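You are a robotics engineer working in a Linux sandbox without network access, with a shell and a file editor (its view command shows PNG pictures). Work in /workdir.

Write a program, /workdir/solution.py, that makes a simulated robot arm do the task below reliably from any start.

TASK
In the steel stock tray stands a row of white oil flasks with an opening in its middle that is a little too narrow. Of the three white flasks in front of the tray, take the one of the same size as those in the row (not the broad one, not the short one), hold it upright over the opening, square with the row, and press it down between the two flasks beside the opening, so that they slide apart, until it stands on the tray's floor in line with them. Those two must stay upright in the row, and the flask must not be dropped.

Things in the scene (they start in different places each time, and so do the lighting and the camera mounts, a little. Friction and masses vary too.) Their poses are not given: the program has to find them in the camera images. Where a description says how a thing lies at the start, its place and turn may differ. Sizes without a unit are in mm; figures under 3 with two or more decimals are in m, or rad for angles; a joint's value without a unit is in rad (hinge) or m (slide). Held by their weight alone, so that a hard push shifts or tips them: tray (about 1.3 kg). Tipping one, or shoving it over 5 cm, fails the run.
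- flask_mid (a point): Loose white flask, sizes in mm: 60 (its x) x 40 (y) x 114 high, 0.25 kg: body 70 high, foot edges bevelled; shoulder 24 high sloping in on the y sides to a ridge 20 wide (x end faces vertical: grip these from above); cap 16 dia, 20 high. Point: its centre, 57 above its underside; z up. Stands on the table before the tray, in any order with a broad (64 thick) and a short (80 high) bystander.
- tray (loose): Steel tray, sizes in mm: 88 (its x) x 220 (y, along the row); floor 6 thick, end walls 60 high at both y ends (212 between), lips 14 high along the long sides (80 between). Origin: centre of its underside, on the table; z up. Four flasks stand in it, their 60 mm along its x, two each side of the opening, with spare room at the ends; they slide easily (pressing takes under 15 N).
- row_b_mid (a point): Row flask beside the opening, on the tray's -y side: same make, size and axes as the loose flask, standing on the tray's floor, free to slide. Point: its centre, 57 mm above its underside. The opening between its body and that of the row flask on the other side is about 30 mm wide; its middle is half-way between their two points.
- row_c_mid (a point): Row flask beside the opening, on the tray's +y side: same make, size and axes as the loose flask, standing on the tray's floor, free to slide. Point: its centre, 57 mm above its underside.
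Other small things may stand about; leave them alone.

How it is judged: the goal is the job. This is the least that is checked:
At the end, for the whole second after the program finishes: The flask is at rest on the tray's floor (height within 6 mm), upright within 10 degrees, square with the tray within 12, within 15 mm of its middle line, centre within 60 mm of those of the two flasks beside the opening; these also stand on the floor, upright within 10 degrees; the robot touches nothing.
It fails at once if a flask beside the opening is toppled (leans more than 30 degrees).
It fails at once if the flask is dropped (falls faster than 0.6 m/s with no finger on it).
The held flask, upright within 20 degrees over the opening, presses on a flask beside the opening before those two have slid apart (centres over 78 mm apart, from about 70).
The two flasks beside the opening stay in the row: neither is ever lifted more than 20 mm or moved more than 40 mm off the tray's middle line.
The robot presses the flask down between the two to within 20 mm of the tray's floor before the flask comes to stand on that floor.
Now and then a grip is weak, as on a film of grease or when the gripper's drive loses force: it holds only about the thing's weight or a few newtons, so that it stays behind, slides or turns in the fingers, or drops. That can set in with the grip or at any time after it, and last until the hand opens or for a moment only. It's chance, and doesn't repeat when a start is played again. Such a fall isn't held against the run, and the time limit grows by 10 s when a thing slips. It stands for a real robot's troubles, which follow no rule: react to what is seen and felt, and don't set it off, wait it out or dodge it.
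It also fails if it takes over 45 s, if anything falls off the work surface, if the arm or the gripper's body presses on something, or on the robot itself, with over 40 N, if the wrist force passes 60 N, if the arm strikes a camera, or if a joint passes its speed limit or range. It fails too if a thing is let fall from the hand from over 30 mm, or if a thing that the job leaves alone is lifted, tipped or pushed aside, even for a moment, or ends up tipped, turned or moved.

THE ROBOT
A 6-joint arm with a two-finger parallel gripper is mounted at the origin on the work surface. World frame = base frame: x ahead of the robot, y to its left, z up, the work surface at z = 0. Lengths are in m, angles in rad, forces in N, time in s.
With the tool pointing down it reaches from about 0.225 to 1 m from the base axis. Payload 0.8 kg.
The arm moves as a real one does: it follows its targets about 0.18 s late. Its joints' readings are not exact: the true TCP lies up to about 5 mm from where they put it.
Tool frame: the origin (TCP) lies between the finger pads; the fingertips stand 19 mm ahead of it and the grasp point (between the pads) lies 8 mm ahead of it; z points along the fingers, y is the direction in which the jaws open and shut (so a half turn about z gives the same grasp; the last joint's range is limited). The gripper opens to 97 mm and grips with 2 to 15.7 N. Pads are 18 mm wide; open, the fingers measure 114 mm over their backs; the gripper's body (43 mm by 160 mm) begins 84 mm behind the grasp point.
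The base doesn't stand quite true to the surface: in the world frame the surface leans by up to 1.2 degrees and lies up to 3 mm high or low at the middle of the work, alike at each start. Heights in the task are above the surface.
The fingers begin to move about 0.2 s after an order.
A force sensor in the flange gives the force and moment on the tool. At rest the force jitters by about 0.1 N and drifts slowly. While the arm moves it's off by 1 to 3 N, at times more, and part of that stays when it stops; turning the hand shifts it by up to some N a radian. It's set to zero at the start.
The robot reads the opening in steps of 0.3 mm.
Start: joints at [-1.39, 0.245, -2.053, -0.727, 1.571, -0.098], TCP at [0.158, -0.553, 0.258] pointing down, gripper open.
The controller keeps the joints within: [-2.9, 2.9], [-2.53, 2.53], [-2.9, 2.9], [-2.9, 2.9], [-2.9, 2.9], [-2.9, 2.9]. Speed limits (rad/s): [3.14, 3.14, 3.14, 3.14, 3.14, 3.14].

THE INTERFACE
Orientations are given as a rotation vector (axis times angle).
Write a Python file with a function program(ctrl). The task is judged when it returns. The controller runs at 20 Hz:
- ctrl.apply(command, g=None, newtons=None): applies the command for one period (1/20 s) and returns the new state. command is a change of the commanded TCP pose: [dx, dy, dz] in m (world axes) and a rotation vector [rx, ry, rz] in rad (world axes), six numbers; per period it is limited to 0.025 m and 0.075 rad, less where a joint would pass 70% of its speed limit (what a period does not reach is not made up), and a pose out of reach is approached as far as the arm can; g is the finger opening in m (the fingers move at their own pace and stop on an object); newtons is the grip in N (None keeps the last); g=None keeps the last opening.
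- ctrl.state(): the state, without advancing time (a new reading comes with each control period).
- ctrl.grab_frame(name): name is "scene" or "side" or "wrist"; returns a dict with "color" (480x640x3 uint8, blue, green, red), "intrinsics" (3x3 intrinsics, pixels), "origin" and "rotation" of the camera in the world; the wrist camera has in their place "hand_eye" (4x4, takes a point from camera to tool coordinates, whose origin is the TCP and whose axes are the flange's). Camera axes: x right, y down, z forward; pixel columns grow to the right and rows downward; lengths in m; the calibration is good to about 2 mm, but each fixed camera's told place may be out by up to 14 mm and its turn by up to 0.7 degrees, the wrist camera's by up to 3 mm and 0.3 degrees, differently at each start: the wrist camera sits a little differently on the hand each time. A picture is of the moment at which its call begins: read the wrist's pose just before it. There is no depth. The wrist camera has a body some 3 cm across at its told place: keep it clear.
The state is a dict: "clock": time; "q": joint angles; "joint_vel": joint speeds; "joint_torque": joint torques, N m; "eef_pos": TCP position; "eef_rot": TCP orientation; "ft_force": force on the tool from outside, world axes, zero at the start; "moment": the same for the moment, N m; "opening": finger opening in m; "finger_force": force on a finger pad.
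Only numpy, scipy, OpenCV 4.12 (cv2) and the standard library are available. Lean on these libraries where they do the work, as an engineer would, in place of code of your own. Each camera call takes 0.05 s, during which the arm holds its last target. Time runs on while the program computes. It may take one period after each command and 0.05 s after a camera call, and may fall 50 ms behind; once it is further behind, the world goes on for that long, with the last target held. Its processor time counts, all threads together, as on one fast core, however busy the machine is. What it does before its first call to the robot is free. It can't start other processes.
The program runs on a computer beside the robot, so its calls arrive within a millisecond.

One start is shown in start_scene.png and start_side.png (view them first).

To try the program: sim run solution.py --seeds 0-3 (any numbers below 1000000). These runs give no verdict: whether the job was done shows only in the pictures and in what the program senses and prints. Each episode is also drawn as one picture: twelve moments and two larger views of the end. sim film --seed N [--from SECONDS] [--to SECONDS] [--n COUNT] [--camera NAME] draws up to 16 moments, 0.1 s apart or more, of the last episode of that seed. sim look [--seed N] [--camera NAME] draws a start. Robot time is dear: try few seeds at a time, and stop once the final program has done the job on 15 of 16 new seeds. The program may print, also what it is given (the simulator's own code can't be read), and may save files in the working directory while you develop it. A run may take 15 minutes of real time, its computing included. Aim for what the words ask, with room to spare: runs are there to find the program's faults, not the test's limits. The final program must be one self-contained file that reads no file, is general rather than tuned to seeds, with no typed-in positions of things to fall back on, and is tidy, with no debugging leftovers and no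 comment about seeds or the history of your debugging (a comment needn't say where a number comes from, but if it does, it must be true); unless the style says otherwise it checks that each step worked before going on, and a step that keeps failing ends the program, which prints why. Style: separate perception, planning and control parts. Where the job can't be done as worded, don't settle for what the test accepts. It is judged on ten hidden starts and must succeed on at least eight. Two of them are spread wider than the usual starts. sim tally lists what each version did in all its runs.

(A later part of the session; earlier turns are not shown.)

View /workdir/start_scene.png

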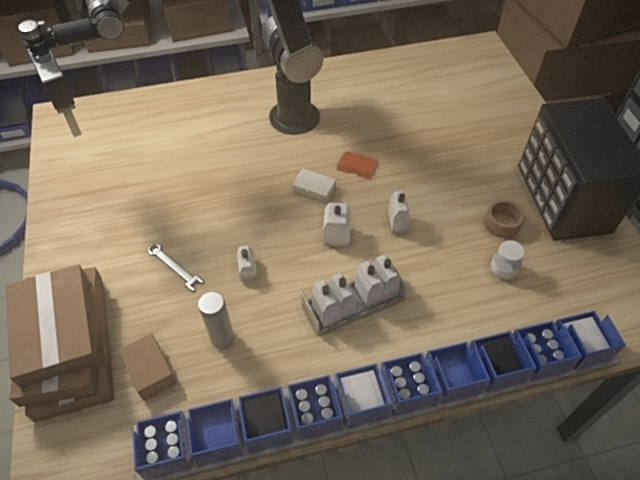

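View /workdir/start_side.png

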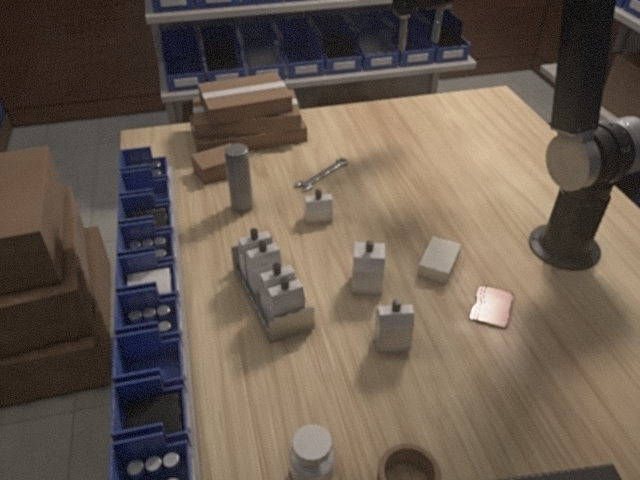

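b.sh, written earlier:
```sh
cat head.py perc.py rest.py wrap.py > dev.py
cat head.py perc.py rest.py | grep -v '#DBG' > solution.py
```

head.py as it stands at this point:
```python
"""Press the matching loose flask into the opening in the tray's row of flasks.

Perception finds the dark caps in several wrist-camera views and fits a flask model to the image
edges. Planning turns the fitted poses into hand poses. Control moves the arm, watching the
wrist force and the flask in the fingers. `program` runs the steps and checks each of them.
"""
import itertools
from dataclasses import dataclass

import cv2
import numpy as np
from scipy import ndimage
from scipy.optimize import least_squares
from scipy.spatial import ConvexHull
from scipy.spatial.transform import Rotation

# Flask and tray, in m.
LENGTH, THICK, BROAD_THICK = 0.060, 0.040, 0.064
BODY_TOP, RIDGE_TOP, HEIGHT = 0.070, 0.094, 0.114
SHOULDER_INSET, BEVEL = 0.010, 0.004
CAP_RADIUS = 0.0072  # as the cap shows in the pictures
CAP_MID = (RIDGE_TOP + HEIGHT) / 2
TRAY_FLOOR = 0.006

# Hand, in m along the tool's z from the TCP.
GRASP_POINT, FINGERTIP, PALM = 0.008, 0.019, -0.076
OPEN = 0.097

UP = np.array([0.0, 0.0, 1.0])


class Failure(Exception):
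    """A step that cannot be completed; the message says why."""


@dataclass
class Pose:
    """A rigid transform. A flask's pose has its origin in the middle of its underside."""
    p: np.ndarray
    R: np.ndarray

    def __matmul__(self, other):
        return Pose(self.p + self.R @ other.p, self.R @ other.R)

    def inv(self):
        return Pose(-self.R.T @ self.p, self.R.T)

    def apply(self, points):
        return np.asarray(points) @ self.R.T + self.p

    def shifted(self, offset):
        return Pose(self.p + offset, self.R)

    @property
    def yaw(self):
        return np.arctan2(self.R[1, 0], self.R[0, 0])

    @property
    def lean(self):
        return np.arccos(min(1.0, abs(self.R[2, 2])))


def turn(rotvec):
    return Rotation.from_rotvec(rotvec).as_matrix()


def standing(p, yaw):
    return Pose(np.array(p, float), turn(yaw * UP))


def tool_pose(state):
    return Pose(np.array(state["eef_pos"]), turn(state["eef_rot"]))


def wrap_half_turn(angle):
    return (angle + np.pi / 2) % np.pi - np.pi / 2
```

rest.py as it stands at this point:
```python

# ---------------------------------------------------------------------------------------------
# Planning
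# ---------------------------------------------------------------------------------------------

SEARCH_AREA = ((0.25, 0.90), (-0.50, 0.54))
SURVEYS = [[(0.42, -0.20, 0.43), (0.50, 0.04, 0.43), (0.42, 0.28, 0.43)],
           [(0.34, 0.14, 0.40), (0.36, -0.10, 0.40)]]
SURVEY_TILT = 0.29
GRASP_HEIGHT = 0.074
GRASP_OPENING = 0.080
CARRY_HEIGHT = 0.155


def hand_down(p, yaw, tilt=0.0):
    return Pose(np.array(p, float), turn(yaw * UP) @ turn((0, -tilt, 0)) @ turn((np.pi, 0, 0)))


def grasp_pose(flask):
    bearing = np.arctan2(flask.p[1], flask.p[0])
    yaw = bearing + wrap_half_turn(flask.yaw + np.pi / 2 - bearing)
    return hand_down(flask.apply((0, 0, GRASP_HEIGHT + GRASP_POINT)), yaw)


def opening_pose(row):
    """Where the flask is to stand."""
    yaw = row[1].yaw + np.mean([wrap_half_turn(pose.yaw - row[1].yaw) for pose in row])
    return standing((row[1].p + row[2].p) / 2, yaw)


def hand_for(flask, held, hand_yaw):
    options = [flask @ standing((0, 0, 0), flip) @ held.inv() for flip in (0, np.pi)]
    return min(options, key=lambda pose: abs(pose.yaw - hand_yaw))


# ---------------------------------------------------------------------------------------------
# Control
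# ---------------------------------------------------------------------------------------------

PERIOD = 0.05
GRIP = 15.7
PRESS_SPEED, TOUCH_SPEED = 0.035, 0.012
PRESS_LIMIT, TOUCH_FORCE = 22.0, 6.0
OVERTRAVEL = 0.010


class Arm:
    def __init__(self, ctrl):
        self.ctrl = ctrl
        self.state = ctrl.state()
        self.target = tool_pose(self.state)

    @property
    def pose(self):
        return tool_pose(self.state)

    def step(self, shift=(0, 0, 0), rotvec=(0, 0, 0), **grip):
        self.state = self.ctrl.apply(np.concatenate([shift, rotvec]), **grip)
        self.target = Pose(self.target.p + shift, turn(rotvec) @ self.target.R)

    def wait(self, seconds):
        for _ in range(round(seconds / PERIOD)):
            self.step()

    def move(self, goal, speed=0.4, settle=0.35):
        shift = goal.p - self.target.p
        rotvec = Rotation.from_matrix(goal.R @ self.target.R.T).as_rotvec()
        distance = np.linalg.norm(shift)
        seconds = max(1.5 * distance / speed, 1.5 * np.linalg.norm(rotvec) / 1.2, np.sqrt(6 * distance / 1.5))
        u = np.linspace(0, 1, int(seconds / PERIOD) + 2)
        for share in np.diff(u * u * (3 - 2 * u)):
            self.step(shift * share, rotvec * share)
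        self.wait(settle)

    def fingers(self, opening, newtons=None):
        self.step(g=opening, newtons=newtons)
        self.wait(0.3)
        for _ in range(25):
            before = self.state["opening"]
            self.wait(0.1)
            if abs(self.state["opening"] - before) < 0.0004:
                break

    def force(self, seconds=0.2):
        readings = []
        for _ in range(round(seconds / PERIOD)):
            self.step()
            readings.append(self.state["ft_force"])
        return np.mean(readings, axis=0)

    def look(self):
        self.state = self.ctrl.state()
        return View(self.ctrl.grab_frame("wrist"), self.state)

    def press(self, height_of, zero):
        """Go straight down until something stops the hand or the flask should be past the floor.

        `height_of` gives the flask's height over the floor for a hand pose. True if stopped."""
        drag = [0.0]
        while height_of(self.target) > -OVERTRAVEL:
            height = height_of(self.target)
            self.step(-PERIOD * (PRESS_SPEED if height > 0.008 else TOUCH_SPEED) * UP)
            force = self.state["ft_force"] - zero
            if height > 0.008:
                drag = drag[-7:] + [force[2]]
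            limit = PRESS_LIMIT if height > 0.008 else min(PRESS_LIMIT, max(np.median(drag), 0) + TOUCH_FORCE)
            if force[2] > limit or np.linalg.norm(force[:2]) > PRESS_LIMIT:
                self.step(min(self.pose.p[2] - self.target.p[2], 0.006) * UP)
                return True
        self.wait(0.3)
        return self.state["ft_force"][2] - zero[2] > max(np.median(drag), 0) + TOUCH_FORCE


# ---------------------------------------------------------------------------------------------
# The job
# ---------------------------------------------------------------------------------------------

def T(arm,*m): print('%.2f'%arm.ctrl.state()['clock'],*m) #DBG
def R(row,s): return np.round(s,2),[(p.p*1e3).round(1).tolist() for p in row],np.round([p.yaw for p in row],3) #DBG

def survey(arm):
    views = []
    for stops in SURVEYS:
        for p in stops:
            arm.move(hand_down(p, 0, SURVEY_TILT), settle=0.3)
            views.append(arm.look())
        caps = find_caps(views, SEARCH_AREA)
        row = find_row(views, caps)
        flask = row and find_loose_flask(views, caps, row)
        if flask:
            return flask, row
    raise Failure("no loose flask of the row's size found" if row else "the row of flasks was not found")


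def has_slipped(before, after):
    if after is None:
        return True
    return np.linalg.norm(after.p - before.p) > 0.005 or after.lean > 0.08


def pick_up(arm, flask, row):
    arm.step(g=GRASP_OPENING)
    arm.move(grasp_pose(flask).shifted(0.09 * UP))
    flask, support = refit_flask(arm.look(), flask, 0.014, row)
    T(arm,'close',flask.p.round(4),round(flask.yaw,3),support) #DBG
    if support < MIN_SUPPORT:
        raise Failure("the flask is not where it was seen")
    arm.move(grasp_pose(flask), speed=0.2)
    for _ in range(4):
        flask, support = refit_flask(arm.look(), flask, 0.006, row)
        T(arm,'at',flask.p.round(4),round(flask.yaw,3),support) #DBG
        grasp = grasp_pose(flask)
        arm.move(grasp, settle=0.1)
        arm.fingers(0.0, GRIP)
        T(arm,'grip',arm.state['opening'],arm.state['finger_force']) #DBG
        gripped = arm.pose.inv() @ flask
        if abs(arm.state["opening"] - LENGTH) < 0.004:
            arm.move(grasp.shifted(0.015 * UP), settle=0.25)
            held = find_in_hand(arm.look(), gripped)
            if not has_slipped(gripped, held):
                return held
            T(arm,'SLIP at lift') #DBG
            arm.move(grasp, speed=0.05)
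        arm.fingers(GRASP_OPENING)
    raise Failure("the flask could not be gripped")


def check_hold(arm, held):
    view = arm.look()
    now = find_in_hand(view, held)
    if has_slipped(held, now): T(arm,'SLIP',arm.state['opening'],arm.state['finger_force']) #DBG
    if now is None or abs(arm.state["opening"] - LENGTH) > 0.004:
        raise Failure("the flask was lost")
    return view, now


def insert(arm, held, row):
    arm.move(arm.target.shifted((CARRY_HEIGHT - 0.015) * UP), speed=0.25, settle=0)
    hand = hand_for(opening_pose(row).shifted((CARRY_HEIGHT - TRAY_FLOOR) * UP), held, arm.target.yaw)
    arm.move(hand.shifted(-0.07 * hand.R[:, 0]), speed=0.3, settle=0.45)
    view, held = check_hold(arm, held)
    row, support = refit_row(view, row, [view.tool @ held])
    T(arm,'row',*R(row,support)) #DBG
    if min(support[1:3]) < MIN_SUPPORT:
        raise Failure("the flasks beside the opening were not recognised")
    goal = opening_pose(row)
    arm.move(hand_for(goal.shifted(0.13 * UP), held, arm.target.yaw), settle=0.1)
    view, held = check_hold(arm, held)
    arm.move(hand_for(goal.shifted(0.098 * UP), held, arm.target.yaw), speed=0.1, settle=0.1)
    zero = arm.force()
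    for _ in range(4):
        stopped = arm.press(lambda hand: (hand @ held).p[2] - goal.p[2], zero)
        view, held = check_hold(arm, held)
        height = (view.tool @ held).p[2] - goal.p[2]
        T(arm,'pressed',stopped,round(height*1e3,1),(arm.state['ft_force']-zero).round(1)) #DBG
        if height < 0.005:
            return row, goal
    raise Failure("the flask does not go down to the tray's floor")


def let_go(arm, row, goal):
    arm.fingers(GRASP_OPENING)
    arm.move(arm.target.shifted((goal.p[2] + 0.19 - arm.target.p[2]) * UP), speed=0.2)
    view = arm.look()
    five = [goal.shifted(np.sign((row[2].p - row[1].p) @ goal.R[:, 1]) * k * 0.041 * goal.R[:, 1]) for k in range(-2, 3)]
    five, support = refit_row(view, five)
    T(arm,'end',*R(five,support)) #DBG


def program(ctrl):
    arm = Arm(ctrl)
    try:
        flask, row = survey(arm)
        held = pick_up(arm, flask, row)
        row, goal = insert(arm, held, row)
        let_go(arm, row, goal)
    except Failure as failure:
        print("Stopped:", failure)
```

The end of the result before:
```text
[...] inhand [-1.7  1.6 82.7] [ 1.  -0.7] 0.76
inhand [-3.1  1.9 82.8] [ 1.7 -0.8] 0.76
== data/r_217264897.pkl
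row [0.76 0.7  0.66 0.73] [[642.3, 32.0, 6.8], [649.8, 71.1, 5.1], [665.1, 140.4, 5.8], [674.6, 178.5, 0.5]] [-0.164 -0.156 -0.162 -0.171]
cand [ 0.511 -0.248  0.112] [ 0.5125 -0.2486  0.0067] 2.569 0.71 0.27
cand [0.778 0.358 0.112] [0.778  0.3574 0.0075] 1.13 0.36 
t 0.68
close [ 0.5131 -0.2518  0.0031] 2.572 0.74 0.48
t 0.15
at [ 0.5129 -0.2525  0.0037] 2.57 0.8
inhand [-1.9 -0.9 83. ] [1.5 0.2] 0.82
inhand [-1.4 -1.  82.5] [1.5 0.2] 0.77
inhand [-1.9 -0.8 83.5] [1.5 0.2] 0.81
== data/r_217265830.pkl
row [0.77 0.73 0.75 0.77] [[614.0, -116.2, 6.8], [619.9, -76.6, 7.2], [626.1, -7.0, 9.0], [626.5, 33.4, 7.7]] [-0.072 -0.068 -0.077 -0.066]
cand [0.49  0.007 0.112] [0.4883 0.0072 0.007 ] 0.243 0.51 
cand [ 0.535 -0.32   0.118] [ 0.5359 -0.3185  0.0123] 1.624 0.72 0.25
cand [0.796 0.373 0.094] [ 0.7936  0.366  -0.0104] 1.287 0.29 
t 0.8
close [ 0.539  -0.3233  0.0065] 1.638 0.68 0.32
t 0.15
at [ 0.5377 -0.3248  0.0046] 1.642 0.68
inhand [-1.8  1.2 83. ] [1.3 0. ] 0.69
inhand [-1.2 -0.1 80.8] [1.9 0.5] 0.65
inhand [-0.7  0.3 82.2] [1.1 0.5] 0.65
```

```bash
cd /workdir; python3 - <<'E'
s=open('head.py').read()
s=s.replace('''@dataclass
class Pose''','''class Lost(Exception):
    """The flask is no longer between the fingers."""


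@dataclass
class Pose''')
open('head.py','w').write(s)

s=open('perc.py').read()
s+='''
def inspect_opening(view, place):
    """Look for a flask at any height in the opening. Returns it (or None) and its neighbours."""
    beside, support = refit_row(view, neighbours_of(place, (-2, -1, 1, 2)))
    if min(support[1:3]) < MIN_SUPPORT:
        beside, support = refit_row(view, neighbours_of(place, (-1.85, -0.85, 0.85, 1.85)))
    middle = standing((beside[1].p + beside[2].p) / 2, place.yaw)
    guesses = [middle.shifted(height * UP) for height in np.arange(0, 0.095, 0.005)]
    best = np.argsort(-edge_support([view], FLASK, guesses, 3, beside))[:2]
    flask, flask_support = refit_flask(view, [middle] + [guesses[i] for i in best], 0.005, beside)
    print('end',np.round(support,2),round(flask_support,2),[(place.inv().apply(p.p)*1e3).round(1).tolist() for p in (beside[1],flask,beside[2])],np.round([p.yaw for p in (beside[1],flask,beside[2])],3)) #DBG
    if min(support[1:3]) < MIN_SUPPORT:
        raise Failure("the flasks beside the opening are not seen standing in the row")
    return (flask if flask_support > SURE_SUPPORT else None), beside


def neighbours_of(place, steps):
    """Flasks standing side by side in the row, counted from `place`."""
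    return [place.shifted(step * (THICK + 0.0005) * place.R[:, 1]) for step in steps]

'''
open('perc.py','w').write(s)

s=open('rest.py').read()
s=s[:s.index("def survey(arm)")]+'''def survey(arm):
    """Look over the table and end above the right flask. Returns it and the row."""
    views, row = [], None
    for stops in SURVEYS:
        for p in stops:
            arm.move(hand_down(p, 0, SURVEY_TILT), settle=0.3)
            views.append(arm.look())
        caps = find_caps(views, SEARCH_AREA)
        row = find_row(views, caps)
        for candidate in find_loose_flasks(views, caps, row) if row else []:
            arm.move(grasp_pose(candidate).shifted(HOVER * UP))
            flask = confirm_flask(arm.look(), candidate, row)
            if flask:
                return flask, row
            arm.rise_to(TRAVEL_HEIGHT)
    raise Failure("no standing flask of the row's size was found" if row else "the row was not found")


def grip(arm, flask, others):
    """Close the fingers on a standing flask. Returns its pose in the world and in the hand."""
    for _ in range(TRIES):
        arm.step(g=GRASP_OPENING)
        arm.move(grasp_pose(flask, arm.target.yaw), speed=0.2)
        flask, support = refit_flask(arm.look(), turned(flask, (-0.04, 0, 0.04)), 0.008, others)
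        T(arm,'at',flask.p.round(4),round(flask.yaw,3),round(support,2)) #DBG
        if support < MIN_SUPPORT:
            raise Lost
        arm.move(grasp_pose(flask, arm.target.yaw), settle=0.1)
        arm.fingers(0.0, GRIP)
        T(arm,'grip',round(arm.state['opening'],4),round(arm.state['finger_force'],1)) #DBG
        if arm.holding and arm.state["finger_force"] > 0.6 * GRIP:
            return flask, arm.pose.inv() @ flask
        T(arm,'SLIP weak grip') #DBG
        arm.fingers(GRASP_OPENING)
    raise Failure("the fingers get no firm grip on the flask")


def check_hold(arm, held, others=()):
    """A fresh view, and the flask's pose in the hand (None if the view does not show it)."""
    view = arm.look()
    now = find_in_hand(view, held, others) if arm.holding else None
    if has_slipped(held, now): T(arm,'SLIP',arm.state['opening'],arm.state['finger_force']) #DBG
    if now is None:
        arm.wait(0.3)
        if not arm.holding:
            raise Lost
    return view, now


def pick_up(arm, flask, row):
    """Lift the flask to carrying height, setting it down and gripping anew if it slips."""
    for _ in range(TRIES):
        flask, held = grip(arm, flask, row)
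        for height, settle in ((0.015, 0.2), (CARRY_HEIGHT, 0.0)):
            arm.move(Pose(arm.target.p + (height - (arm.target @ held).p[2] + flask.p[2]) * UP, arm.target.R),
                     speed=0.25, settle=settle)
            before, (_, held) = held, check_hold(arm, held)
            if has_slipped(before, held):
                break
        else:
            return held
        held = held or before
        arm.move(hand_for(flask.shifted(0.004 * UP), held, arm.target.yaw), speed=0.25, settle=0.1)
        arm.press(held, flask.p[2])
        arm.fingers(GRASP_OPENING)
    raise Failure("the flask keeps slipping in the fingers")


def line_up(arm, held, row):
    """Carry the flask to the row, measure the opening and bring the flask's foot into its mouth."""
    hand = hand_for(opening_pose(row).shifted(CARRY_HEIGHT * UP), held, arm.target.yaw)
    for back in LOOK_BACK:
        arm.move(hand.shifted(-back * hand.R[:, 0]), speed=0.3, settle=0.45)
        view, now = check_hold(arm, held)
        held = now or held
        seen, support = refit_row(view, row, [view.tool @ held])
        T(arm,'row',*R(seen,support)) #DBG
        if min(support[1:3]) > MIN_SUPPORT:
            break
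    else:
        raise Failure("the flasks beside the opening were not recognised from above")
    place = opening_pose(seen)
    arm.move(hand_for(place.shifted((HEIGHT + 0.016) * UP), held, arm.target.yaw), settle=0.1)
    return place, held


def press_home(arm, held, place):
    """Press the flask down to the tray's floor. False if it sticks on the way."""
    for _ in range(TRIES):
        stopped = arm.press(held, place.p[2])
        _, now = check_hold(arm, held, neighbours_of(place, (-1, 1)))
        held = now or (held if stopped else against_palm(held))
        height = (arm.pose @ held).p[2] - place.p[2]
        T(arm,'pressed',stopped,round(height*1e3,1)) #DBG
        if height < SEATED:
            return True
        if stopped:
            break
    return False


def insert(arm, held, row):
    ...
'''
open('rest.py','w').write(s)
E
cat > rest.py <<'E'

# ---------------------------------------------------------------------------------------------
# Planning
# ---------------------------------------------------------------------------------------------

SEARCH_AREA = ((0.25, 0.90), (-0.50, 0.54))
# Hand positions from which the table is viewed; the second group is used if the first fails.
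SURVEYS = [[(0.42, -0.20, 0.43), (0.50, 0.04, 0.43), (0.42, 0.28, 0.43)],
           [(0.34, 0.14, 0.40), (0.36, -0.10, 0.40)]]
SURVEY_TILT = 0.29      # makes the wrist camera look straight down
TRAVEL_HEIGHT = 0.25    # of the empty hand's TCP
HOVER = 0.09            # of the hand above its grasp, for a close look
GRASP_HEIGHT = 0.074    # of the grasp point on the flask; keeps the hand's body above tall things
GRASP_OPENING = 0.080
CARRY_HEIGHT = 0.150    # of the flask's underside
LOOK_BACK = (0.07, 0.085)  # along the row, so that the held flask does not hide the opening
SEATED = 0.006


def hand_down(p, yaw, tilt=0.0):
    return Pose(np.array(p, float), turn(yaw * UP) @ turn((0, -tilt, 0)) @ turn((np.pi, 0, 0)))


def grasp_pose(flask, near_yaw=None):
    """Hand over the flask with its pads on the end faces; by default turned away from the base."""
    if near_yaw is None:
        near_yaw = np.arctan2(flask.p[1], flask.p[0])
    yaw = near_yaw + wrap_half_turn(flask.yaw + np.pi / 2 - near_yaw)
    return hand_down(flask.apply((0, 0, GRASP_HEIGHT + GRASP_POINT)), yaw)


def opening_pose(row):
    """Where the flask is to stand: half-way between the inner two, square with them."""
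    yaw = row[1].yaw + wrap_half_turn(row[2].yaw - row[1].yaw) / 2
    return standing((row[1].p + row[2].p) / 2, yaw)


def hand_for(flask, held, near_yaw):
    """The hand pose that puts the held flask at `flask`, whichever way round is nearer."""
    options = [flask @ standing((0, 0, 0), flip) @ held.inv() for flip in (0, np.pi)]
    return min(options, key=lambda pose: abs(pose.yaw - near_yaw))


def against_palm(held):
    """The held flask after sliding up between the pads as far as it can."""
    return held.shifted((PALM - 0.012 + HEIGHT - held.p[2]) * UP)


def has_slipped(before, after):
    return after is None or abs(after.p[2] - before.p[2]) > 0.005 or after.lean > 0.1


def is_seated(flask, beside):
    place = opening_pose(beside)
    local = place.inv() @ flask
    return (abs(local.p[2]) < SEATED and np.linalg.norm(local.p[:2]) < 0.012
            and abs(wrap_half_turn(local.yaw)) < 0.15
            and max(pose.lean for pose in (flask, *beside[1:3])) < 0.12)


# ---------------------------------------------------------------------------------------------
# Control
# ---------------------------------------------------------------------------------------------

PERIOD = 0.05
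TURN_SPEED, ACCELERATION = 1.2, 1.5
GRIP = 15.7
PRESS_SPEED, TOUCH_SPEED = 0.035, 0.012
PRESS_LIMIT = 22.0      # N; more than the row takes to slide apart
TOUCH_FORCE = 6.0       # N above the sliding drag that means the floor is reached
TOUCH_ZONE, OVERTRAVEL = 0.008, 0.012


class Arm:
    """Smooth straight moves, finger orders and guarded pressing."""

    def __init__(self, ctrl):
        self.ctrl = ctrl
        self.state = ctrl.state()
        self.target = tool_pose(self.state)

    @property
    def pose(self):
        return tool_pose(self.state)

    @property
    def holding(self):
        return abs(self.state["opening"] - LENGTH) < 0.003

    def step(self, shift=(0, 0, 0), rotvec=(0, 0, 0), **fingers):
        self.state = self.ctrl.apply(np.concatenate([shift, rotvec]), **fingers)
        self.target = Pose(self.target.p + shift, turn(rotvec) @ self.target.R)

    def wait(self, seconds):
        for _ in range(round(seconds / PERIOD)):
            self.step()

    def move(self, goal, speed=0.4, settle=0.35):
        shift = goal.p - self.target.p
        rotvec = Rotation.from_matrix(goal.R @ self.target.R.T).as_rotvec()
        distance = np.linalg.norm(shift)
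        seconds = max(1.5 * distance / speed, 1.5 * np.linalg.norm(rotvec) / TURN_SPEED,
                      np.sqrt(6 * distance / ACCELERATION))
        u = np.linspace(0, 1, int(seconds / PERIOD) + 2)
        for share in np.diff(u * u * (3 - 2 * u)):
            self.step(shift * share, rotvec * share)
        self.wait(settle)

    def rise_to(self, z, settle=0.0):
        self.move(self.target.shifted(max(z - self.target.p[2], 0) * UP), speed=0.25, settle=settle)

    def fingers(self, opening, newtons=None):
        """Order an opening and wait until the fingers have stopped."""
        self.step(g=opening, newtons=newtons)
        self.wait(0.3)
        for _ in range(25):
            before = self.state["opening"]
            self.wait(0.1)
            if abs(self.state["opening"] - before) < 0.0004:
                break

    def force(self, periods=4):
        readings = []
        for _ in range(periods):
            self.step()
            readings.append(self.state["ft_force"])
        return np.mean(readings, axis=0)

    def look(self):
        self.state = self.ctrl.state()
        return View(self.ctrl.grab_frame("wrist"), self.state)

    def press(self, held, floor, zero):
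        """Lower the held flask towards the height `floor`. True if a force stopped it."""
        drag = [0.0]
        while (self.pose @ held).p[2] - floor > -OVERTRAVEL:
            near = (self.target @ held).p[2] - floor < TOUCH_ZONE
            self.step(-PERIOD * (TOUCH_SPEED if near else PRESS_SPEED) * UP)
            if not self.holding:
                raise Lost
            force = self.state["ft_force"] - zero
            if not near:
                drag = drag[-7:] + [force[2]]
            touched = near and force[2] > max(np.median(drag), 0) + TOUCH_FORCE
            lag = self.pose.p[2] - self.target.p[2]
            if touched or np.linalg.norm(force) > PRESS_LIMIT or lag > 0.02:
                self.step(lag * UP)
                return True
        return False


# ---------------------------------------------------------------------------------------------
# The job
# ---------------------------------------------------------------------------------------------

TRIES = 3

def T(arm,*m): print('%.2f'%arm.ctrl.state()['clock'],*m) #DBG
def R(row,s): return np.round(s,2),[(p.p*1e3).round(1).tolist() for p in row],np.round([p.yaw for p in row],3) #DBG

def survey(arm):
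    """Look over the table and end above the right flask. Returns it and the row."""
    views, row = [], None
    for stops in SURVEYS:
        for p in stops:
            arm.move(hand_down(p, 0, SURVEY_TILT), settle=0.3)
            views.append(arm.look())
        caps = find_caps(views, SEARCH_AREA)
        row = find_row(views, caps)
        for candidate in find_loose_flasks(views, caps, row) if row else []:
            arm.step(g=GRASP_OPENING)
            arm.move(grasp_pose(candidate).shifted(HOVER * UP))
            flask = confirm_flask(arm.look(), candidate, row)
            if flask:
                return flask, row
            arm.rise_to(TRAVEL_HEIGHT)
    raise Failure("no standing flask of the row's size was found" if row else "the row was not found")


def grip(arm, flask, others):
    """Close the fingers on a standing flask. Returns its pose in the world and in the hand."""
    for _ in range(TRIES):
        arm.move(grasp_pose(flask, arm.target.yaw), speed=0.2)
        flask, support = refit_flask(arm.look(), turned(flask, (-0.04, 0, 0.04)), 0.008, others)
        T(arm,'at',flask.p.round(4),round(flask.yaw,3),round(support,2)) #DBG
        if support < MIN_SUPPORT:
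            raise Lost
        arm.move(grasp_pose(flask, arm.target.yaw), settle=0.1)
        arm.fingers(0.0, GRIP)
        T(arm,'grip',round(arm.state['opening'],4),round(arm.state['finger_force'],1)) #DBG
        if arm.holding and arm.state["finger_force"] > 0.6 * GRIP:
            return flask, arm.pose.inv() @ flask
        T(arm,'SLIP weak grip') #DBG
        arm.fingers(GRASP_OPENING)
    raise Failure("the fingers get no firm grip on the flask")


def check_hold(arm, held, others=()):
    """A fresh view, and the flask's pose in the hand (None if the view does not show it)."""
    view = arm.look()
    now = find_in_hand(view, held, others) if arm.holding else None
    if has_slipped(held, now): T(arm,'SLIP',arm.state['opening'],arm.state['finger_force']) #DBG
    if now is None:
        arm.wait(0.3)
        if not arm.holding:
            raise Lost
    return view, now


def pick_up(arm, flask, row):
    """Lift the flask to carrying height, setting it down and gripping anew if it slips."""
    for _ in range(TRIES):
        flask, held = grip(arm, flask, row)
        start = arm.target.p[2]
        for height, settle in ((0.015, 0.2), (CARRY_HEIGHT, 0.0)):
            arm.rise_to(start + height, settle)
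            _, now = check_hold(arm, held)
            slipped, held = has_slipped(held, now), now or held
            if slipped:
                break
        else:
            return held
        arm.move(hand_for(flask.shifted(0.003 * UP), held, arm.target.yaw), speed=0.25, settle=0.1)
        arm.press(held, flask.p[2] + OVERTRAVEL / 2, arm.force())
        arm.fingers(GRASP_OPENING)
    raise Failure("the flask keeps slipping in the fingers")


def measure_row(arm, held, row):
    """Carry the flask to the row and view the opening past it. Returns the row and the hold."""
    for back in LOOK_BACK:
        hand = hand_for(opening_pose(row).shifted(CARRY_HEIGHT * UP), held, arm.target.yaw)
        arm.move(hand.shifted(-back * hand.R[:, 0]), speed=0.3, settle=0.45)
        view, now = check_hold(arm, held)
        held = now or held
        seen, support = refit_row(view, row, [view.tool @ held])
        T(arm,'row',*R(seen,support)) #DBG
        if min(support[1:3]) > MIN_SUPPORT:
            return seen, held
    raise Failure("the flasks beside the opening were not recognised from above")


def press_home(arm, held, place):
    """Press the flask down to the tray's floor. Returns whether it got there, and the hold."""
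    zero = arm.force()
    for _ in range(TRIES):
        stopped = arm.press(held, place.p[2], zero)
        _, now = check_hold(arm, held, neighbours_of(place, (-1, 1)))
        held = now or (held if stopped else against_palm(held))
        height = (arm.pose @ held).p[2] - place.p[2]
        T(arm,'pressed',stopped,round(height*1e3,1)) #DBG
        if height < SEATED or stopped:
            break
    return height < SEATED, held


def insert(arm, held, row):
    """Press the held flask into the opening, backing out and measuring anew if it sticks."""
    for _ in range(TRIES):
        row, held = measure_row(arm, held, row)
        place = opening_pose(row)
        arm.move(hand_for(place.shifted((HEIGHT + 0.016) * UP), held, arm.target.yaw), settle=0.1)
        held = check_hold(arm, held)[1] or held
        arm.move(hand_for(place.shifted((RIDGE_TOP + 0.004) * UP), held, arm.target.yaw), speed=0.1, settle=0.1)
        seated, held = press_home(arm, held, place)
        if seated:
            return
        arm.rise_to(place.p[2] + CARRY_HEIGHT + held.p[2])
    raise Failure("the flask sticks before it reaches the tray's floor")


def let_go_and_check(arm, place):
    """Open the hand and look into the opening, pressing a flask that stands proud down again.

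    Returns False if there is no flask in the opening."""
    for _ in range(TRIES):
        arm.fingers(GRASP_OPENING)
        arm.rise_to(place.p[2] + 0.19)
        arm.move(grasp_pose(place, arm.target.yaw).shifted(0.11 * UP), settle=0.4)
        flask, beside = inspect_opening(arm.look(), place)
        if flask is None or is_seated(flask, beside):
            return flask is not None
        if not press_home(arm, grip(arm, flask, beside)[1], opening_pose(beside))[0]:
            break
    raise Failure("the flask does not stand properly in the row")


def run(arm):
    for _ in range(TRIES):
        flask, row = survey(arm)
        place = opening_pose(row)
        try:
            insert(arm, pick_up(arm, flask, row), row)
        except Lost:
            print("The flask slipped out of the fingers; looking for it.")
        if np.linalg.norm((arm.pose.p - place.p)[:2]) < 0.04 and let_go_and_check(arm, place):
            return
        arm.fingers(OPEN)
        arm.rise_to(TRAVEL_HEIGHT)
    raise Failure("the flask was lost again and again")


def program(ctrl):
    try:
        run(Arm(ctrl))
        print("Done: the flask stands in the row.")
    except Failure as failure:
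        print("Stopped:", failure)
E
sh b.sh; sim run dev.py --seeds 8-15 | grep -v -e cand -e drawn
```

```text
seed 8: ran (26.02 s, 3.17 s of it while the program computed)
  peaks (forces smoothed over 0.04 s; joint_speed as a share of its limit): {'wrist_N': 9.34, 'joint_speed': 0.4}
  printed:
    row [0.79 0.76 0.8  0.83] [[519.1, 107.7, 8.0], [524.9, 68.0, 7.6], [538.8, -0.9, 7.1], [543.7, -41.5, 7.5]] [-2.986 -2.98  -2.987 -2.986]
    row [0.75 0.43 0.78 0.84] [[520.2, 106.6, 8.8], [522.8, 66.2, 7.5], [537.4, -2.4, 7.1], [542.5, -42.7, 7.3]] [-2.997 -2.986 -2.962 -2.986]
    close [ 0.3694 -0.1989  0.0011] 2.615 0.74 0.45
    13.42 at [ 0.3694 -0.1989  0.0038] 2.625 0.67
    14.22 grip 0.06 15.7
    inhand [-0.8 -0.4 81.3] [ 1.3 -0.3] 0.72
    inhand [-0.9 -0.4 81.2] [ 1.4 -0.3] 0.77
    inhand [-0.4 -0.5 81.7] [ 0.9 -0.2] 0.77
    17.38 row [0.79 0.74 0.62 0.59] [[520.4, 105.7, 8.4], [528.2, 65.4, 9.1], [542.7, -3.4, 7.3], [543.5, -45.1, 8.0]] [-2.987 -2.977 -2.968 -2.989]
    inhand [ 1.5 -0.6 82.9] [-0.6 -0. ] 0.66
    inhand [-0.6 -0.8 81.1] [1.  0.1] 0.81
    22.62 pressed True -0.7
    end [0.81 0.52 0.72 0.91] 0.8 [[-1.6, -39.4, 3.2], [-6.1, 2.0, 0.4], [-4.5, 41.5, 0.6]] [-2.938 -2.969 -2.971]
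    Done: the flask stands in the row.
    data/r_217555685.pkl
seed 9: ran (25.63 s, 2.68 s of it while the program computed)
  peaks (forces smoothed over 0.04 s; joint_speed as a share of its limit): {'wrist_N': 7.55, 'joint_speed': 0.4}
  printed:
    row [0.71 0.64 0.72 0.39] [[695.4, -147.3, 7.5], [691.4, -107.3, 8.0], [677.6, -39.3, 11.8], [669.1, -2.6, 15.5]] [0.159 0.169 0.163 0.162]
    row [0.64 0.61 0.65 0.71] [[669.7, 0.2, 5.7], [674.8, -40.2, 6.2], [691.4, -107.5, 5.3], [694.1, -147.7, 6.1]] [-2.973 -2.99  -2.971 -2.993]
    close [ 0.4755  0.1956 -0.0026] 1.117 0.66 0.32
    13.07 at [ 0.4755  0.1952 -0.0011] 1.121 0.67
    13.82 grip 0.06 15.7
    inhand [-1.2  2.4 80.2] [ 1.4 -0.7] 0.76
    inhand [-1.2  2.3 80.1] [ 1.4 -0.6] 0.83
    inhand [-0.8  2.1 80.4] [ 1.  -0.5] 0.73
    17.25 row [0.33 0.65 0.71 0.68] [[672.3, -1.2, 7.6], [676.9, -37.6, 6.5], [691.0, -106.4, 6.9], [694.7, -146.4, 7.0]] [-2.983 -2.973 -2.992 -2.981]
    inhand [-0.8  2.  80.3] [ 1.1 -0.4] 0.75
    inhand [-3.2  2.  79.8] [ 2.7 -0.5] 0.68
    22.30 pressed True 0.2
    end [0.78 0.6  0.69 0.73] 0.72 [[-1.2, -40.0, 1.6], [-2.5, -0.8, 0.9], [-3.6, 39.0, 0.2]] [-2.987 -2.998 -2.979]
    Done: the flask stands in the row.
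    data/r_217555390.pkl
seed 10: ran (22.95 s, 1.9 s of it while the program computed)
  peaks (forces smoothed over 0.04 s; joint_speed as a share of its limit): {'wrist_N': 10.92, 'joint_speed': 0.3}
  printed:
    row [0.8  0.83 0.79 0.79] [[614.7, 114.1, 4.4], [610.9, 72.9, 7.9], [595.5, 3.1, 7.3], [584.5, -34.9, 5.5]] [2.97  2.935 2.916 2.949]
    close [ 0.4969 -0.1447 -0.0021] 0.222 0.64 0.34
    10.17 at [ 4.969e-01 -1.453e-01  3.000e-04] 0.217 0.66
    10.97 grip 0.06 15.7
    inhand [-0.7 -2.1 80. ] [0.8 0.2] 0.7
    inhand [-1.  -1.6 79.7] [ 1.1 -0.1] 0.76
    inhand [-1.6 -2.1 84.5] [1.2 0.2] 0.79
    14.32 row [0.39 0.68 0.75 0.8 ] [[619.3, 111.8, 5.9], [611.9, 70.7, 6.3], [597.4, 0.8, 5.6], [589.7, -37.4, 6.2]] [2.919 2.933 2.908 2.924]
    inhand [-1.  -2.  84.7] [0.8 0.1] 0.78
    inhand [-2.2 -1.8 83.9] [1.6 0. ] 0.82
    19.57 pressed True -1.7
    end [0.88 0.65 0.75 0.8 ] 0.89 [[-2.8, -37.3, -2.5], [-2.8, 2.4, -3.7], [-2.9, 41.7, -2.8]] [2.911 2.923 2.933]
    Done: the flask stands in the row.
    data/r_217546444.pkl
seed 11: ran (21.93 s, 1.98 s of it while the program computed)
  peaks (forces smoothed over 0.04 s; joint_speed as a share of its limit): {'wrist_N': 9.3, 'joint_speed': 0.31}
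  printed:
    row [0.66 0.6  0.79 0.82] [[488.1, -179.8, 5.8], [498.4, -137.8, -0.5], [523.5, -73.0, 4.3], [534.2, -34.1, 7.5]] [-0.255 -0.241 -0.308 -0.285]
    close [4.176e-01 7.510e-02 3.000e-04] 0.88 0.74 0.42
    9.35 at [ 4.174e-01  7.560e-02 -1.000e-04] 0.881 0.8
    10.05 grip 0.06 15.7
    inhand [-2.1  1.9 82.9] [ 1.1 -0.7] 0.83
    inhand [-2.7  1.8 83. ] [ 1.4 -0.6] 0.89
    inhand [-1.2  2.1 82.1] [ 0.9 -0.8] 0.76
    13.47 row [0.75 0.72 0.73 0.19] [[489.6, -176.3, 6.6], [500.4, -136.4, 5.8], [522.4, -69.7, 5.7], [535.2, -32.7, 5.2]] [-0.285 -0.298 -0.274 -0.281]
    inhand [-1.6  2.4 82.1] [ 1.1 -1. ] 0.77
    inhand [-4.5  2.4 82.9] [ 2.5 -1. ] 0.7
    18.42 pressed True 0.6
    end [0.3  0.22 0.6  0.86] 0.81 [[4.9, -25.3, -0.0], [0.9, 2.1, 3.2], [3.8, 42.5, 2.8]] [-0.301 -0.293 -0.283]
    Stopped: the flasks beside the opening are not seen standing in the row
    data/r_217551785.pkl
seed 12: ran (21.39 s, 1.04 s of it while the program computed)
  peaks (forces smoothed over 0.04 s; joint_speed as a share of its limit): {'wrist_N': 7.86, 'joint_speed': 0.37}
  printed:
    row [0.67 0.7  0.74 0.75] [[674.8, 183.5, 9.1], [667.3, 144.5, 12.3], [650.3, 75.7, 10.8], [641.0, 36.6, 9.9]] [2.943 2.969 2.941 2.949]
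    close [4.875e-01 1.449e-01 2.000e-04] 1.09 0.63 0.32
    8.41 at [0.4874 0.1446 0.0012] 1.094 0.66
    9.16 grip 0.06 15.7
    inhand [-2.   1.  81.3] [ 1.6 -0.7] 0.74
    inhand [-1.4  0.7 81.5] [ 1.1 -0.5] 0.72
    inhand [-1.6  0.5 81.5] [ 1.1 -0.4] 0.79
    12.79 row [0.22 0.72 0.71 0.81] [[677.0, 182.4, 9.1], [669.1, 143.0, 8.5], [652.7, 73.8, 7.9], [642.1, 34.0, 7.4]] [2.93  2.927 2.926 2.946]
    inhand [-1.7  0.5 81.2] [ 1.2 -0.4] 0.78
    inhand [-2.5  0.6 82.4] [ 1.3 -0.3] 0.85
    17.94 pressed True -2.5
    end [0.22 0.56 0.64 0.74] 0.76 [[-5.0, -37.3, -3.4], [-3.8, 2.6, -4.6], [-1.6, 41.8, -3.2]] [2.97  2.913 2.918]
    Done: the flask stands in the row.
    data/r_217584527.pkl
seed 13: ran (21.97 s, 1.47 s of it while the program computed)
  peaks (forces smoothed over 0.04 s; joint_speed as a share of its limit): {'wrist_N': 12.15, 'joint_speed': 0.49}
  printed:
    row [0.79 0.61 0.72 0.41] [[640.7, 255.1, 2.2], [634.4, 215.9, 7.1], [622.3, 146.0, 9.0], [612.3, 103.7, 0.5]] [2.996 3.052 2.976 2.988]
    close [ 0.4467 -0.0772  0.0026] 2.394 0.68 0.43
    9.43 at [ 0.4464 -0.0785  0.0031] 2.412 0.68
    10.18 grip 0.06 15.7
    inhand [-1.2  1.2 82.5] [1.2 0.3] 0.71
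    inhand [-1.3  1.1 82.9] [1.1 0.4] 0.65
    inhand [-0.4  1.3 83.1] [0.6 0.4] 0.66
    13.43 row [0.72 0.69 0.71 0.76] [[643.7, 259.3, 6.3], [638.2, 219.1, 7.0], [624.3, 149.2, 5.6], [615.4, 107.2, 7.6]] [2.991 2.992 2.995 3.001]
    inhand [-1.2  1.3 82.8] [1.1 0.3] 0.72
    inhand [-0.6  1.4 82.8] [1.  0.3] 0.68
    18.57 pressed True -0.9
    end [0.69 0.47 0.55 0.17] 0.72 [[-4.4, -40.6, -0.7], [-3.7, -3.6, -2.4], [-0.5, 36.4, -1.9]] [2.987 2.998 3.02 ]
    Done: the flask stands in the row.
    data/r_217591807.pkl
seed 14: ran (22.45 s, 1.45 s of it while the program computed)
  peaks (forces smoothed over 0.04 s; joint_speed as a share of its limit): {'wrist_N': 8.98, 'joint_speed': 0.4}
  printed:
    row [0.77 0.72 0.36 0.78] [[622.1, 74.0, 5.4], [633.8, 34.5, 5.6], [645.4, -34.8, 5.1], [658.8, -74.7, 2.5]] [-2.94  -2.936 -2.902 -2.91 ]
    close [0.3638 0.2702 0.0035] 2.224 0.62 0.4
    8.83 at [0.3634 0.2692 0.0011] 2.202 0.58
    9.63 grip 0.06 15.6
    inhand [-2.9  0.3 82.3] [2.  0.3] 0.71
    inhand [-3.5  0.4 82.7] [2.2 0.3] 0.63
    inhand [-3.1  0.3 83.2] [1.7 0.4] 0.79
    13.90 row [0.73 0.72 0.72 0.32] [[628.7, 72.9, 7.5], [638.4, 33.0, 7.6], [653.0, -35.9, 7.1], [662.2, -75.7, 6.7]] [-2.936 -2.939 -2.929 -2.922]
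    inhand [-3.1  0.1 83. ] [1.8 0.5] 0.79
    inhand [-4.7  0.5 82.8] [2.9 0.3] 0.77
    19.05 pressed True -0.8
    end [0.7  0.69 0.71 0.8 ] 0.77 [[-5.0, -39.4, 1.4], [-6.9, 1.1, 0.9], [-4.9, 41.4, 0.9]] [-2.924 -2.935 -2.941]
    Done: the flask stands in the row.
    data/r_217602565.pkl
seed 15: ran (21.97 s, 1.97 s of it while the program computed)
  peaks (forces smoothed over 0.04 s; joint_speed as a share of its limit): {'wrist_N': 8.2, 'joint_speed': 0.58}
  printed:
    row [0.74 0.65 0.62 0.51] [[692.9, 219.0, 5.4], [681.2, 178.3, 1.5], [663.9, 110.7, 1.5], [650.3, 70.9, 3.5]] [2.851 2.866 2.766 2.907]
    close [ 0.5277 -0.0655  0.0014] 2.931 0.74 0.4
    9.88 at [ 0.5279 -0.0654  0.0028] 2.923 0.78
    10.63 grip 0.06 15.7
    inhand [-0.9 -2.8 81.2] [1.5 0.2] 0.78
    inhand [-1.  -2.6 80.9] [1.6 0. ] 0.84
    inhand [-0.6 -2.5 81.5] [ 1.2 -0. ] 0.76
    13.53 row [0.73 0.7  0.62 0.28] [[693.4, 215.8, 5.7], [683.2, 176.4, 6.5], [663.3, 107.9, 4.8], [652.8, 68.8, 4.4]] [2.855 2.856 2.863 2.876]
    inhand [-1.  -2.5 80.9] [ 1.6 -0. ] 0.77
    inhand [-1.9 -2.7 80.6] [2.3 0.1] 0.81
    18.48 pressed True 1.4
    end [0.36 0.26 0.34 0.41] 0.45 [[5.8, -48.7, 0.8], [1.2, -11.0, 33.8], [5.6, 22.4, 0.1]] [2.842 2.867 2.87 ]
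    Stopped: the flasks beside the opening are not seen standing in the row
    data/r_217607344.pkl
8 run
```

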